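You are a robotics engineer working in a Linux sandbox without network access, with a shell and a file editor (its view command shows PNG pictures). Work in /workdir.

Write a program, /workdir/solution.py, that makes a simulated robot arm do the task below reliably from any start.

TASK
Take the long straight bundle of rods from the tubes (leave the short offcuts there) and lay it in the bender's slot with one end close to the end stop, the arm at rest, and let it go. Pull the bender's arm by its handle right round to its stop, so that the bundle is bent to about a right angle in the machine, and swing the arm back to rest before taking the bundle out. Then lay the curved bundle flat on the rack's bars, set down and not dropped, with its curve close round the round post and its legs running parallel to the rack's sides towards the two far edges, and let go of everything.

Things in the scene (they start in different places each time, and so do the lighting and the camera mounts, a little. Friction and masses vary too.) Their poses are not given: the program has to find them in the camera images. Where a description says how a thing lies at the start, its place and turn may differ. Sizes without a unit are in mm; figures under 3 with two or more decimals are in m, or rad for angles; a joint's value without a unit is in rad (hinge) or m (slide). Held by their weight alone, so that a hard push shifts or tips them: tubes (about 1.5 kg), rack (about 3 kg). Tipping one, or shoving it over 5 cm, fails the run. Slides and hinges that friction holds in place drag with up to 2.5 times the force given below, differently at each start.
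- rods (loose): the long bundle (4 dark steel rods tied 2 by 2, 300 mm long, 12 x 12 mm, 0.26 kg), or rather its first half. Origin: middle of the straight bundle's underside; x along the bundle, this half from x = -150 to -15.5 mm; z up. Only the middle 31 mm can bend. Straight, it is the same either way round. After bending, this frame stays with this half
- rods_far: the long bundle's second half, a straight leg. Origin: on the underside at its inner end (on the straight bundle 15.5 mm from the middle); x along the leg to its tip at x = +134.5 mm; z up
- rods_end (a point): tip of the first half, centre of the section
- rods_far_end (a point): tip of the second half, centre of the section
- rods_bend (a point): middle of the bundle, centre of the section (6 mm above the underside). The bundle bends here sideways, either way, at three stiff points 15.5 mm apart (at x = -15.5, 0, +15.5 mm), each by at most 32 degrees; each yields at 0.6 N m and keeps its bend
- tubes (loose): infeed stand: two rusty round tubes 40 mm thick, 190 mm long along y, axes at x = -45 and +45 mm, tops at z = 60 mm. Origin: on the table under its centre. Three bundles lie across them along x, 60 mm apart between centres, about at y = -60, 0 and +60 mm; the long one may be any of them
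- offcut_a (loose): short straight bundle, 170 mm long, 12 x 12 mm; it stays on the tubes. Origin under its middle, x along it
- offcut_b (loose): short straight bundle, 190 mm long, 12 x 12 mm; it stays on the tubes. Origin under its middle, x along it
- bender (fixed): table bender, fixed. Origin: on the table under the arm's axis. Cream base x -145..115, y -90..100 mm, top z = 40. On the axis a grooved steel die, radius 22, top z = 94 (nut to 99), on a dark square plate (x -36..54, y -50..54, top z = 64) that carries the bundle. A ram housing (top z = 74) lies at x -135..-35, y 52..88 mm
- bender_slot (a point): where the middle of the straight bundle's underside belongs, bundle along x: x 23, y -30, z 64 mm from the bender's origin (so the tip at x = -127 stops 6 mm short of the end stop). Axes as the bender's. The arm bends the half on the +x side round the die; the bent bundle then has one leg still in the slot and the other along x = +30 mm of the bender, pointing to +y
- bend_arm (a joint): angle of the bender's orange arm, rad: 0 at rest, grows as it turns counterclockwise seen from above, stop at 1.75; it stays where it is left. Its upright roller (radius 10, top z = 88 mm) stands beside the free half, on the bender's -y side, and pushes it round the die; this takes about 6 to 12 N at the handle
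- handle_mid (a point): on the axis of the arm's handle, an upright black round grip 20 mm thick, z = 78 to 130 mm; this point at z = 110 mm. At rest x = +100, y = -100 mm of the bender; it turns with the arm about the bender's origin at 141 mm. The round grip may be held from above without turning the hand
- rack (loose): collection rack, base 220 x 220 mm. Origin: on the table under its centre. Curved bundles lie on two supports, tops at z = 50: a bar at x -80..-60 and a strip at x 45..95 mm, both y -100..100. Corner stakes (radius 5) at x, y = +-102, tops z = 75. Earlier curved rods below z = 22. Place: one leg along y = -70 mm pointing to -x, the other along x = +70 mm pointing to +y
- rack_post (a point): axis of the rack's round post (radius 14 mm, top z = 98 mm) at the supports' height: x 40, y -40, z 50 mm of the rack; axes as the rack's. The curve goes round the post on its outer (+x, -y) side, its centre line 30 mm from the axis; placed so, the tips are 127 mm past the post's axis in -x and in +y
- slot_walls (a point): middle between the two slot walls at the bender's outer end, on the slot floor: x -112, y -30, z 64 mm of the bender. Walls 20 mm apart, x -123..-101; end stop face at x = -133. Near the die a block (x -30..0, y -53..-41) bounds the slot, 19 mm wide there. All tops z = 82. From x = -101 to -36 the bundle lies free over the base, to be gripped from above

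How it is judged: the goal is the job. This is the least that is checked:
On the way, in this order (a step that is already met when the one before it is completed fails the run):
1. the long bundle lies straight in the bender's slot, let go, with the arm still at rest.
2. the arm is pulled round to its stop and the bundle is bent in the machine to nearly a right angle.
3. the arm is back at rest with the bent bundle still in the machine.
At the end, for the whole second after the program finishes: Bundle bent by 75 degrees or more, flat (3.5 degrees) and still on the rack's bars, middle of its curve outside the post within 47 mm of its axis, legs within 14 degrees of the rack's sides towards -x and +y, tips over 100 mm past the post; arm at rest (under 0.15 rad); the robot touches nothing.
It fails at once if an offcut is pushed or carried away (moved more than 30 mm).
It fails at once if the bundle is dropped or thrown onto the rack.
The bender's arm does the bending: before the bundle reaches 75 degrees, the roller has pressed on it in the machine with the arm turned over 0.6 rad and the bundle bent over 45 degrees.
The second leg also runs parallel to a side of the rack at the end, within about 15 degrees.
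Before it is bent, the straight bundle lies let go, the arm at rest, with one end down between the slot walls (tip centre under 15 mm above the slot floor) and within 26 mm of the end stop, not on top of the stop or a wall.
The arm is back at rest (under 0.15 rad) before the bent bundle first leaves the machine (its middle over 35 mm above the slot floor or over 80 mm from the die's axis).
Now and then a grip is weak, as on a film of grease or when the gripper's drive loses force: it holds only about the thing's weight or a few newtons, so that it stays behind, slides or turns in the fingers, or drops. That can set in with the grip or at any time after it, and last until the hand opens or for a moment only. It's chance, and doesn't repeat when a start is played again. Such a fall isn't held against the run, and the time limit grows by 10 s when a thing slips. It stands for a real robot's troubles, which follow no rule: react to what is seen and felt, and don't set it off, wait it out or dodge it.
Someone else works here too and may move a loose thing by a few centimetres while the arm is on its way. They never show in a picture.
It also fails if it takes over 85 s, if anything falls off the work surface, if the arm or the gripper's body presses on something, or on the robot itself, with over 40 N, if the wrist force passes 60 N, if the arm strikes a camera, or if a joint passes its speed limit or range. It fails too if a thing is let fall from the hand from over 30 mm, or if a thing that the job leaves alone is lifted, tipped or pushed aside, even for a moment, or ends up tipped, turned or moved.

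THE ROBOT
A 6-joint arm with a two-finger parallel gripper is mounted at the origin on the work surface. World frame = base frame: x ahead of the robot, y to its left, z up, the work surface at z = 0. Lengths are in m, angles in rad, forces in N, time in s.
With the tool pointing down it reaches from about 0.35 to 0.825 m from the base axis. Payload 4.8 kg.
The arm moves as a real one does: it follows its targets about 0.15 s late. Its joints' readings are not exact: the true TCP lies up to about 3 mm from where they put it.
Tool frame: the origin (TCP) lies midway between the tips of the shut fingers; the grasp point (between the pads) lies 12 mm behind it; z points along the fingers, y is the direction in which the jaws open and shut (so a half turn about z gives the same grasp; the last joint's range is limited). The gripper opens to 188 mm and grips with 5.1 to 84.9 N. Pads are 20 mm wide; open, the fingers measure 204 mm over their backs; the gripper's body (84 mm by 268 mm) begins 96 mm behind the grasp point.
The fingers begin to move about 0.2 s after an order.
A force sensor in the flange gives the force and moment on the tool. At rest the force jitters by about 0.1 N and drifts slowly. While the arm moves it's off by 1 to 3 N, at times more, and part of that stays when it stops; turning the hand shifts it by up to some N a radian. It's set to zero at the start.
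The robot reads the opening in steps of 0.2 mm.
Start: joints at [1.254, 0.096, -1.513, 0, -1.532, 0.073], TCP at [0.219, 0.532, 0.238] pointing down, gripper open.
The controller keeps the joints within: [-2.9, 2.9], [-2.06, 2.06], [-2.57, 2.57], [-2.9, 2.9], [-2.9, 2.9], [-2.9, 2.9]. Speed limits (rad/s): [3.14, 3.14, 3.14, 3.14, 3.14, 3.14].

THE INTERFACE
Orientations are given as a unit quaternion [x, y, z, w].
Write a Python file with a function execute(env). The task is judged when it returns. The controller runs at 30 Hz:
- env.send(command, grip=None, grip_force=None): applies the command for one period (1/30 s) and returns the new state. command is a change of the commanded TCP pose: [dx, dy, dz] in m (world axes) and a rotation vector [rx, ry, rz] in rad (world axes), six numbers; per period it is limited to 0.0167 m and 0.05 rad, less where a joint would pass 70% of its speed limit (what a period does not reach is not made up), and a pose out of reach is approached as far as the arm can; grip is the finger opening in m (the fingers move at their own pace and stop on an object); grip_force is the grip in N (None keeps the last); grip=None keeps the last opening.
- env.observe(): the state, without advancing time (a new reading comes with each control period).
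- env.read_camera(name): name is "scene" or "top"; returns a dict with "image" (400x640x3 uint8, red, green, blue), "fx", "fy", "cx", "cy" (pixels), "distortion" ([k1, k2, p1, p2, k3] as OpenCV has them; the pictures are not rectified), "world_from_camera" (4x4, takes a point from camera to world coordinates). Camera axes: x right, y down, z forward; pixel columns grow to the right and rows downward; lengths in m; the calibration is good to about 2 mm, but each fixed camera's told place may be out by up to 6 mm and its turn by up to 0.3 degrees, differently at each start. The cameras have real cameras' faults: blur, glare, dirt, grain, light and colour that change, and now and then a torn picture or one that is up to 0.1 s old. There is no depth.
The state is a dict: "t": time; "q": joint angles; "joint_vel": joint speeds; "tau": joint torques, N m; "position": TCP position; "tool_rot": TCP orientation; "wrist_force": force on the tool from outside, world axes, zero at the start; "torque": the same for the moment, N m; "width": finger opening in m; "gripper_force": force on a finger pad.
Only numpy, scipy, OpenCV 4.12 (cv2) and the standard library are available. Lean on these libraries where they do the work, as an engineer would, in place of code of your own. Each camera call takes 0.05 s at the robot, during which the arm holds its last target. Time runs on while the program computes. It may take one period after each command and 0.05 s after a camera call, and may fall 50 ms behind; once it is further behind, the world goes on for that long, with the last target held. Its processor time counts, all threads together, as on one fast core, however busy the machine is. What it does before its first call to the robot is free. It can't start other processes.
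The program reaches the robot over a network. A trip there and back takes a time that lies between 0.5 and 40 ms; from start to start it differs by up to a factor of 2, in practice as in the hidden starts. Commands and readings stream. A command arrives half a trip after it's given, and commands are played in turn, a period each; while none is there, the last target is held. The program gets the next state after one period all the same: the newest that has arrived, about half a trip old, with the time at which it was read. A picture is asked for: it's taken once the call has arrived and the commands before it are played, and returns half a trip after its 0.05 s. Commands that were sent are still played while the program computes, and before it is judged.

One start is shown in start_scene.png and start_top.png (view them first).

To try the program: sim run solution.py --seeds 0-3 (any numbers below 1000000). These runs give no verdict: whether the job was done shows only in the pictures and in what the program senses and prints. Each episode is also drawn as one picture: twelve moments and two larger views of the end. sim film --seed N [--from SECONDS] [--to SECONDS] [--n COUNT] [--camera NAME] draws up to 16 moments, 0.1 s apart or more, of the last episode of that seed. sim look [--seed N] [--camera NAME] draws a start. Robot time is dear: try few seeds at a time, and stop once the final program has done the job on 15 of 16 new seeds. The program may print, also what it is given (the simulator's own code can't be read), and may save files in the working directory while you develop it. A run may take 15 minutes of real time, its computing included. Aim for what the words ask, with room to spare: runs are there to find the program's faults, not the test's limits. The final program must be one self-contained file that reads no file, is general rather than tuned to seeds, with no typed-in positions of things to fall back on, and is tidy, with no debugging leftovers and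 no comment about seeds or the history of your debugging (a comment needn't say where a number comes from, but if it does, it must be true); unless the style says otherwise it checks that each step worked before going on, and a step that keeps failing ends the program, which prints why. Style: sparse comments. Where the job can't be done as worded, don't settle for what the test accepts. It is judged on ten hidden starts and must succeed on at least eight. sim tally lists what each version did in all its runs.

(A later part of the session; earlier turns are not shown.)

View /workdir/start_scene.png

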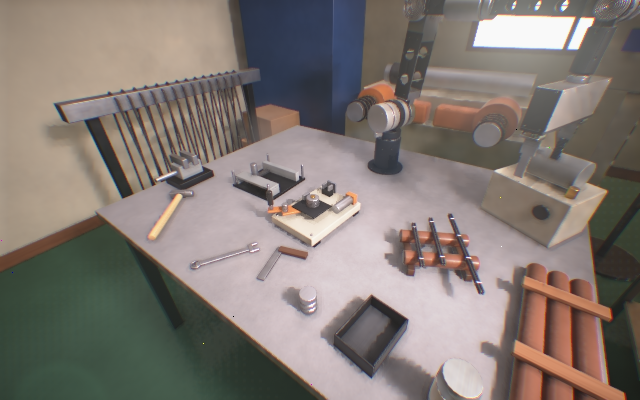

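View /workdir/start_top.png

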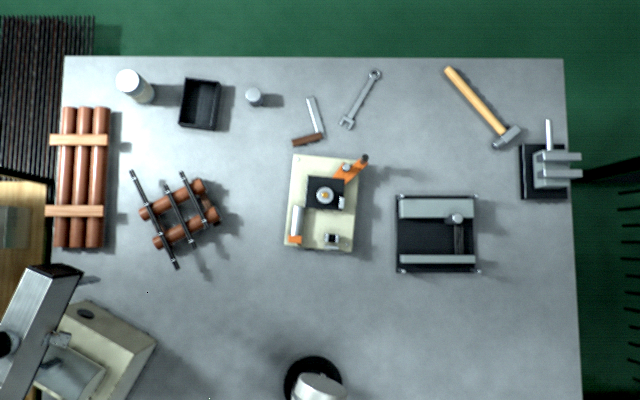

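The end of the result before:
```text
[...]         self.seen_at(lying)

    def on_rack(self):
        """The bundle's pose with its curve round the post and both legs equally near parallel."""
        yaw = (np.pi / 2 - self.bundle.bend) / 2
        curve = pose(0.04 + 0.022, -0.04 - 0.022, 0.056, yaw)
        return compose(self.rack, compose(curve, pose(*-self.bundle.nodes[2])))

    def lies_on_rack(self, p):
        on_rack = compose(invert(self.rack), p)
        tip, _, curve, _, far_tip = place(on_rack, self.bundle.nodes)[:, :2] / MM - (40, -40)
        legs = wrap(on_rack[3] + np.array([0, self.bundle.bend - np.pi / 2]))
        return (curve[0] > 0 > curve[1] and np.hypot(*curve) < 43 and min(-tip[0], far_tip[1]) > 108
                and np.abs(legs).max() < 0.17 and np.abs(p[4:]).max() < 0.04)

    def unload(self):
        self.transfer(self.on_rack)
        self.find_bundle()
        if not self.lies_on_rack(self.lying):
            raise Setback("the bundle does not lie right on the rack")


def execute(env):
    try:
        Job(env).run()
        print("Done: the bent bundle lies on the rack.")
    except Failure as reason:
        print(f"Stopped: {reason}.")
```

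```bash
cd /workdir; python3 - <<'E'
import pickle,glob,numpy as np
for f in sorted(glob.glob('data/r*[0-9].pkl')):
    b,log=pickle.load(open(f,'rb'));out=[];f0=None
    for k,(tag,tg,p,s) in enumerate(log):
        if 'swing' in tag and 'move' not in tag:
            if f0 is None: f0=log[k-20][3]['wrist_force']
            d=p[:2]-b[:2];a=np.arctan2(d[1],d[0])-b[3]+np.pi/4;t=np.array([-d[1],d[0]])/np.linalg.norm(d)
            if .05<a<1.7: out.append((f0-s['wrist_force'])[:2]@t)
    if out: print(f,round(max(out),1),round(min(out),1),end=' | ')
E
echo; wc -l solution.py; sed -n '1,/^# -* the robot/p' solution.py; sim tally | tail -5
```

```text
data/r1042.pkl 0.3 -8.4 | data/r3124.pkl 7.3 -4.6 | data/r333.pkl 30.7 -3.3 | data/r343.pkl 5.0 -3.6 | data/r3490.pkl 2.5 -5.8 | data/r3536.pkl 14.4 -0.2 | data/r3902.pkl 10.4 -2.9 | data/r4592.pkl 5.9 -4.5 | data/r4691.pkl 6.0 -3.1 | data/r4966.pkl 9.9 -6.2 | data/r498.pkl 7.4 -2.2 | data/r5489.pkl 32.7 -1.1 | data/r656.pkl 2.8 -5.7 | data/r7824.pkl 4.5 -3.9 | data/r7995.pkl 6.5 -4.2 | data/r955.pkl 3.1 -5.0 | 
1026 solution.py
"""Takes the long rod bundle from the tubes, bends it in the bender and lays it on the rack.

Things are found by fitting their known shapes to both cameras' pictures. The cameras are tied
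to the robot by touching the bender. A pose is [x, y, z, yaw, pitch, roll]; shapes are in mm.
"""
import copy
import itertools
from collections import deque

import cv2
import numpy as np
from scipy.optimize import least_squares, linprog
from scipy.spatial.transform import Rotation as Rot

cv2.setNumThreads(1)

MM = 1e-3
DT = 1 / 30
AXES = ("x", "y", "z", "yaw", "pitch", "roll")
GREY, WARM, RED, NEW = range(4)
CARRY_Z = 0.15
LEVER_STOP = 1.75
GRIP = 75.0
TRIES = 4


class Failure(Exception):
    """The job cannot go on."""


class Setback(Exception):
    """A step went wrong and may be tried again."""


# ---------------------------------------------------------------- geometry

def pose(x=0.0, y=0.0, z=0.0, yaw=0.0, pitch=0.0, roll=0.0):
    return np.array([x, y, z, yaw, pitch, roll])


def rot(p):
    return Rot.from_euler("ZYX", p[..., 3:])


def place(p, points):
    return rot(p).apply(points) + p[:3]


def compose(a, b):
    return np.concatenate([place(a, b[..., :3]), (rot(a) * rot(b)).as_euler("ZYX")], -1)


def invert(p):
    back = rot(p).inv()
    return np.r_[-back.apply(p[:3]), back.as_euler("ZYX")]


def at_height(p, z):
    return pose(p[0], p[1], z, p[3])


def wrap(angle, period=2 * np.pi):
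    return (angle + period / 2) % period - period / 2


def grid(centre, **spans):
    """Poses round a centre, in its axes; each named coordinate takes (half range, step)."""
    ticks = [np.arange(-spans[n][0], spans[n][0] + 1e-9, spans[n][1]) if n in spans else [0.0]
             for n in AXES]
    return compose(centre, np.stack(np.meshgrid(*ticks), -1).reshape(-1, 6))


# ---------------------------------------------------------------- cameras and shapes

class Camera:
    def __init__(self, env, name):
        self.env, self.name = env, name
        shot = env.read_camera(name)
        self.focal = np.array([shot["fx"], shot["fy"]])
        self.centre = np.array([shot["cx"], shot["cy"]])
        self.k1 = float(shot["distortion"][0])
        self.told = np.array(shot["world_from_camera"], float)
        self.correct(np.zeros(6))
        self.empty = None

    def correct(self, error):
        self.R = Rot.from_rotvec(error[3:]).as_matrix() @ self.told[:3, :3]
        self.origin = self.told[:3, 3] + error[:3]

    def project(self, points):
        c = (points.reshape(-1, 3) - self.origin) @ self.R
        u = c[:, :2] / c[:, 2:]
        if self.k1:
            u *= 1 + self.k1 * (u[:, :1] ** 2 + u[:, 1:] ** 2)
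        return (u * self.focal + self.centre).astype(np.float32).reshape(*points.shape[:-1], 2)

    def look(self, hidden):
        """Derives log-brightness maps from the median of three pictures, blank behind the
        convex bodies in hidden."""
        a, b, c = (self.env.read_camera(self.name)["image"] for _ in range(3))
        median = np.maximum(np.minimum(a, b), np.minimum(np.maximum(a, b), c))
        image = cv2.GaussianBlur(median.astype(np.float32), (0, 0), 0.6)
        red, green, blue = cv2.split(cv2.log(image + np.float32(0.15 * image.mean() + 1)))
        self.red, self.blank = red, np.zeros_like(red)
        for corners in hidden:
            outline = cv2.convexHull(self.project(corners)).astype(np.int32)
            cv2.fillConvexPoly(self.blank, outline, np.nan)
        self.maps = {GREY: (red + green + blue) / 3 + self.blank,
                     WARM: 1.5 * (red - blue) + self.blank, RED: red + self.blank}
        if self.empty is not None:
            self.compare()

    def compare(self):
        """Derives the map that is dark where the view differs from the remembered scene."""
        change = self.red - self.empty
        self.maps[NEW] = 0.25 * self.red - np.abs(change - np.nanmedian(change[::8, ::8])) + self.blank

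    def remember_without(self, ends):
        """Keeps this view, with a line painted out, as the scene without the bundle."""
        mask = np.zeros(self.red.shape, np.uint8)
        cv2.line(mask, *np.rint(self.project(ends)).astype(int).tolist(), 1, 7)
        filled = cv2.inpaint(np.rint(self.red * 40).astype(np.uint8), mask, 3, cv2.INPAINT_NS)
        self.empty = np.where(mask, filled / np.float32(40), self.red) + self.blank

    def remember_moved(self, old, new):
        """Moves a stand from one pose to another in the remembered scene."""
        corners = np.array(list(itertools.product((-0.12, 0.12), (-0.12, 0.12), (0.04, 0.0, 0.08))))
        before, after = (self.project(place(p, corners)) for p in (old, new))
        warp = cv2.getPerspectiveTransform(before[::3].copy(), after[::3].copy())
        moved = cv2.warpPerspective(self.empty, warp, self.empty.shape[::-1], borderMode=cv2.BORDER_REPLICATE)
        mask = np.zeros(self.empty.shape, np.uint8)
        cv2.fillConvexPoly(mask, cv2.convexHull(np.vstack([before, after])).astype(np.int32), 1)
        self.empty = np.where(mask, moved, self.empty)
        self.compare()

    def sample(self, channel, points):
        return cv2.remap(self.maps[channel], self.project(points), None, cv2.INTER_LINEAR,
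                         borderMode=cv2.BORDER_REPLICATE)


def contrast(bright, dark):
    step = bright - dark
    return np.nan_to_num(step / np.sqrt(np.abs(step) + 0.1))


def edge(a, b, z, foot=None, channel=GREY, sign=1):
    """Rows [x, y, z, foot, nx, ny, channel, sign] from a to b, the body on their left.

    sign is 1 for a body brighter than its ground; a side that faces the camera ends at foot.
    """
    a, b = np.array(a, float), np.array(b, float)
    length = np.linalg.norm(b - a)
    n = max(2, round(length / 7))
    dx, dy = (b - a) / length
    return [[*(a + (b - a) * (i + 0.5) / n), z, foot or z, dy, -dx, channel, sign]
            for i in range(n)]


def box(x0, x1, y0, y1, z, **look):
    corners = [(x0, y0), (x1, y0), (x1, y1), (x0, y1)]
    return sum((edge(corners[i - 1], corners[i], z, **look) for i in range(4)), [])


def disc(x, y, r, z, foot=None, sign=1):
    turn = np.linspace(0, 2 * np.pi, r, endpoint=False)
    return [[x + r * c, y + r * s, z, foot or z, c, s, GREY, sign]
            for c, s in zip(np.cos(turn), np.sin(turn))]


class Outline:
    """A thing seen as edges of known contrast."""

    def __init__(self, rows):
        rows = np.array(rows)
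        self.points, self.feet = rows[:, :3] * MM, rows[:, [0, 1, 3]] * MM
        self.normals = np.c_[rows[:, 4:6], np.zeros(len(rows))]
        self.channels, self.signs = rows[:, 6].astype(int), rows[:, 7]

    def score(self, cameras, poses, reach=0.003):
        R, shift = rot(poses).as_matrix().transpose(0, 2, 1), poses[:, None, :3]
        total = 0.0
        for cam in cameras:
            eye = R[0] @ (cam.origin - poses[0, :3])
            facing = ((eye - self.points) * self.normals).sum(1, keepdims=True) > 0
            points = np.where(facing, self.feet, self.points)
            for channel in np.unique(self.channels):
                m = self.channels == channel
                inner, outer = (cam.sample(channel, (points[m] + d * self.normals[m]) @ R + shift)
                                for d in (-reach, reach))
                total = total + contrast(inner, outer) @ self.signs[m]
        return total / (len(self.points) * len(cameras))


class Bundle:
    """The long bundle, seen as a dark line. It bends towards +y; its origin lies on the first
    leg's centre line, where the middle of the straight bundle is."""

    STATIONS = np.array([-150, -15.5, 0, 15.5, 150]) * MM

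    def __init__(self, bend=0.0, channel=NEW):
        self.bend, self.channel = bend, channel
        self.turns = np.arange(4) * bend / 3
        directions = np.c_[np.cos(self.turns), np.sin(self.turns), np.zeros(4)]
        links = directions * np.diff(self.STATIONS)[:, None]
        self.nodes = np.cumsum(np.vstack([[self.STATIONS[0], 0, 0], links]), 0)
        frames = np.array([self.frame(s) for s in np.linspace(-0.146, 0.146, 50)])
        self.points, self.tangents = frames[:, :3], rot(frames).apply([1.0, 0, 0])

    def frame(self, station):
        """Pose on the centre line at a distance along it from the middle."""
        x, y = (np.interp(station, self.STATIONS, c) for c in self.nodes.T[:2])
        return pose(x, y, 0, self.turns[np.searchsorted(self.STATIONS, station) - 1])

    def seen_from(self, frame):
        other, back = copy.copy(self), invert(frame)
        other.points, other.tangents = place(back, self.points), rot(back).apply(self.tangents)
        return other

    def profiles(self, cameras, p):
        """Brightness across the bundle at each of its points, less the mean there."""
        points, tangents = place(p, self.points), rot(p).apply(self.tangents)
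        rows = []
        for cam in cameras:
            across = np.cross(tangents, points - cam.origin)
            across /= np.linalg.norm(across, axis=1, keepdims=True)
            offsets = np.linspace(-0.012, 0.012, 9)[:, None] * across[:, None]
            rows.append(cam.sample(RED, points[:, None] + offsets))
        rows = np.vstack(rows)
        return rows - rows.mean(1, keepdims=True)

    def score(self, cameras, poses, reach=0.003):
        R = rot(poses).as_matrix().transpose(0, 2, 1)
        points, tangents = self.points @ R + poses[:, None, :3], self.tangents @ R
        beyond = points[:, [0, -1]] + tangents[:, [0, -1]] * [[-1], [1]] * (0.005 + reach)
        total = 0.0
        for cam in cameras:
            across = np.cross(tangents, points - cam.origin)
            across *= (0.007 + reach) / np.linalg.norm(across, axis=2, keepdims=True)
            core = cam.sample(self.channel, points)
            left, right = (contrast(cam.sample(self.channel, points + d), core)
                           for d in (across, -across))
            line = 0.7 * np.minimum(left, right) + 0.15 * (left + right)
            tips = contrast(cam.sample(self.channel, beyond), core[:, [0, -1]])
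            total = total + np.maximum(line, -0.1).mean(1) + 0.08 * tips.sum(1)
        return total / len(cameras)


BENDER = Outline(
    2 * box(-36, 54, -50, 54, 64, foot=62, sign=-1) + disc(0, 0, 22, 94, foot=64)
    + box(-145, 115, -90, 100, 40, foot=8) + box(-135, -115, 52, 88, 74, foot=40, channel=WARM)
    + 2 * box(-123, -101, -40, -20, 73, sign=-1))
LEVER = Outline(
    edge((45, -55), (92, -108), 56, channel=WARM) + edge((108, -92), (85, -65), 56, channel=WARM)
    + edge((80, -37), (54, -20), 56, channel=WARM) + disc(100, -100, 10, 130, foot=78, sign=-1))
RACK = Outline(
    box(45, 95, -100, 100, 50, foot=46) + box(-80, -60, -100, 100, 50, foot=6)
    + disc(40, -40, 14, 98, foot=50) + box(-110, 110, -110, 110, 6, foot=1, sign=-1))
TUBES = Outline(box(-63, -27, -95, 95, 44, channel=WARM) + box(27, 63, -95, 95, 44, channel=WARM))

# What the fingers must keep clear of: (x0, x1, y0, y1, radius round that, top).
BENDER_SOLIDS = [
    (-145, 115, -90, 100, 0, 40), (-36, 54, -50, 54, 0, 64), (0, 0, 0, 0, 22, 99),
    (-30, 0, -53, -41, 0, 82), (-123, -101, -48, -12, 0, 64), (-123, -101, -48, -40, 0, 82),
    (-123, -101, -20, -12, 0, 82), (-141, -133, -50, -10, 0, 82), (-135, -35, 52, 88, 0, 74),
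    (65, 65, -50, -50, 25, 58), (90, 90, -88, -88, 20, 58), (80, 80, -50, -50, 10, 88),
    (100, 100, -100, -100, 10, 130)]
RACK_SOLIDS = [
    (-110, 110, -110, 110, 0, 8), (-80, 80, -85, -40, 0, 22), (-80, -60, -100, 100, 0, 50),
    (45, 95, -100, 100, 0, 50), (40, 40, -40, -40, 14, 98),
    *[(x, x, y, y, 5, 75) for x in (-102, 102) for y in (-102, 102)]]
TUBE_SOLIDS = [(-65, -25, -95, 95, 0, 60), (25, 65, -95, 95, 0, 60), (-80, 80, -85, 85, 0, 22)]


def tops(solids, points):
    """Height of the solids under each point."""
    s = np.array(solids) * MM
    outside = np.maximum(np.maximum(s[:, [0, 2]] - points[:, None, :2],
                                    points[:, None, :2] - s[:, [1, 3]]), 0)
    return np.where(np.linalg.norm(outside, axis=2) <= s[:, 4], s[:, 5], 0).max(1)


# ---------------------------------------------------------------- fitting

CELL = 0.005
PLAN = np.stack(np.meshgrid(np.arange(0.1, 1.0, CELL), np.arange(-0.75, 0.75, CELL),
                            indexing="ij"), -1)


def plan_view(cam, channel, z):
    view = cam.sample(channel, np.dstack([PLAN, np.full(PLAN.shape[:2], z)]))
    return cv2.GaussianBlur(view, (0, 0), 0.8)


def correlate(field, points, stamps, yaws, count):
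    """The best poses in a plan view for points that carry the values stamps(turn)."""
    found, field = [], np.nan_to_num(field)
    for yaw in yaws:
        turn = Rot.from_euler("z", yaw)
        cells = np.rint(turn.apply(points)[:, :2] / CELL).astype(int)
        corner = cells.min(0)
        kernel = np.zeros((*(cells.max(0) - corner + 1), field.shape[2]), np.float32)
        np.add.at(kernel, tuple((cells - corner).T), stamps(turn))
        _, best, _, (col, row) = cv2.minMaxLoc(cv2.matchTemplate(field, kernel, cv2.TM_CCORR))
        found.append((best, pose(*(PLAN[row, col] - corner * CELL), 0, yaw)))
    return [p for _, p in sorted(found, key=lambda f: -f[0])[:count]]


def climb(cameras, model, start, step, halvings=4, reach=0.003):
    """Pattern search along the start's axes that have a step; returns (pose, score)."""
    moves = np.diag(step)[np.nonzero(step)[0]]
    pairs = [a + s * b for i, a in enumerate(moves) for b in moves[:i] for s in (1, -1)]
    moves = np.vstack([np.zeros(6), moves, -moves, *pairs, *[-p for p in pairs]])
    for _ in range(halvings):
        for _ in range(6):
            poses = compose(start, moves)
            values = model.score(cameras, poses, reach)
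            start = poses[values.argmax()]
            if values.argmax() == 0:
                break
        moves = moves / 2
    return start, values.max()


def search(cameras, model, poses, step, keep=3):
    """The best fit among the poses, the leading ones refined; returns (pose, score)."""
    values = np.concatenate([model.score(cameras, poses[i:i + 200], 0.006)
                             for i in range(0, len(poses), 200)])
    fits = [climb(cameras, model, poses[i], step) for i in np.argsort(-values)[:keep]]
    return max(fits, key=lambda f: f[1])


def find(cam, model, period=2 * np.pi):
    """Finds a thing that stands anywhere on the table; returns (pose, score)."""
    channels = np.unique(model.channels)
    slopes = [np.dstack(np.gradient(plan_view(cam, c, model.points[:, 2].mean())))
              for c in channels]
    field = np.dstack([g / (np.linalg.norm(g, axis=2, keepdims=True) + 0.04) for g in slopes])

    def stamps(turn):
        inward = -model.signs[:, None] * turn.apply(model.normals)[:, :2]
        return np.hstack([inward * (model.channels == c)[:, None] for c in channels])

    yaws = np.arange(-period / 2, period / 2, np.radians(7.5))
    rough = [climb([cam], model, p, pose(0.006, 0.006, 0, 0.05), 2, 0.006)
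             for p in correlate(field, model.points, stamps, yaws, 6)]
    return climb([cam], model, max(rough, key=lambda r: r[1])[0], pose(0.003, 0.003, 0, 0.025), 5)


def rest(bundle, p, terrain):
    """The pose with the height and lean in which the bundle rests on the terrain below it."""
    x, y, _ = bundle.points.T
    floor = terrain(place(p, bundle.points)) + 0.006
    lean = (-0.6, 0.6)
    z, dx, dy = linprog([1, x.mean(), y.mean()], -np.c_[np.ones_like(x), x, y], -floor,
                        bounds=[(None, None), lean, lean if bundle.bend else (0, 0)]).x
    return np.r_[p[:2], z, p[3], -np.arcsin(dx), np.arcsin(dy)]


def find_fallen(cameras, bundle, terrain, expected):
    """Finds the bundle lying or leaning round about the expected pose, which is preferred
    in doubt; returns (pose, score)."""
    top, level = cameras[0], 0.04
    view = plan_view(top, bundle.channel, level)
    ridges = cv2.morphologyEx(view, cv2.MORPH_BLACKHAT, np.ones((5, 5), np.uint8))
    ridges = np.clip(ridges, 0, 0.4) * (np.linalg.norm(PLAN - expected[:2], axis=2) < 0.36)
    yaws = np.arange(0, 2 * np.pi if bundle.bend else np.pi, np.radians(3))
    starts = correlate(ridges[..., None], bundle.points, lambda _: 1, yaws, 12)
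    flat = [climb([top], bundle, at_height(p, level), pose(0.006, 0.006, 0, 0.04), 3, 0.006)
            for p in starts]
    rivals = []
    for p, _ in sorted(flat, key=lambda f: -f[1]):
        if all(np.linalg.norm(p - other) > 0.05 for other in rivals):
            rivals.append(p)

    def lay(p):
        for reach in (0.016, 0.008):
            starts = grid(rest(bundle, p, terrain), x=(reach, 0.008), y=(reach, 0.008))
            p, _ = search([top], bundle, starts, pose(0.003, 0.003, 0, 0.02), 1)
        return p, bundle.score(cameras, p[None])[0]

    fits = [lay(p + pose(*((p[:3] - top.origin) * (z - level) / (level - top.origin[2]))))
            for p, z in itertools.product(rivals[:3], (0.006, 0.03, 0.055, 0.08))]
    best = max(fits, key=lambda f: f[1])
    nearby = grid(rest(bundle, expected, terrain), x=(0.008, 0.004), y=(0.008, 0.004), yaw=(0.04, 0.04))
    stayed = search(cameras, bundle, nearby, pose(0.002, 0.002, 0, 0.01), 1)
    return stayed if stayed[1] > 0.85 * best[1] else best


def align(cam, things):
    """Corrects a camera's mount so that it sees the (model, pose) pairs where they are."""
    anchors, pixels = [], []
    for model, p in things:
        points = model.points[::len(model.points) // 6][:6]
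        starts = grid(p, x=(0.018, 0.006), y=(0.018, 0.006))
        seen, _ = search([cam], model, starts, pose(0.003, 0.003), 2)
        anchors.append(place(p, points))
        pixels.append(cam.project(place(seen, points)))
    anchors, pixels = np.vstack(anchors), np.vstack(pixels)
    spread = np.repeat([0.005, 0.004], 3)

    def residual(error):
        cam.correct(error * spread)
        return np.r_[(cam.project(anchors) - pixels).ravel(), error]

    def jacobian(error):
        return np.column_stack([(residual(error + d) - residual(error - d)) / 0.2
                                for d in 0.1 * np.eye(6)])

    cam.correct(least_squares(residual, np.zeros(6), jacobian, loss="soft_l1").x * spread)


# ---------------------------------------------------------------- the robot
version 12, inj_12.py: 2 runs, on seeds 12; peak wrist force 35 N, highest fall 76 mm, largest shift of a thing to be left alone 0 mm
version 13, inj_13.py: 2 runs, on seeds 13; peak wrist force 32 N, highest fall 49 mm, largest shift of a thing to be left alone 0 mm
version 14, inj_15.py: 2 runs, on seeds 14-15; peak wrist force 42 N, highest fall 0 mm, largest shift of a thing to be left alone 0 mm
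version 15, e2.py: 2 runs, on seeds 7; peak wrist force 36 N, highest fall 2 mm, largest shift of a thing to be left alone 0 mm
The program as it stands hasn't run.
```

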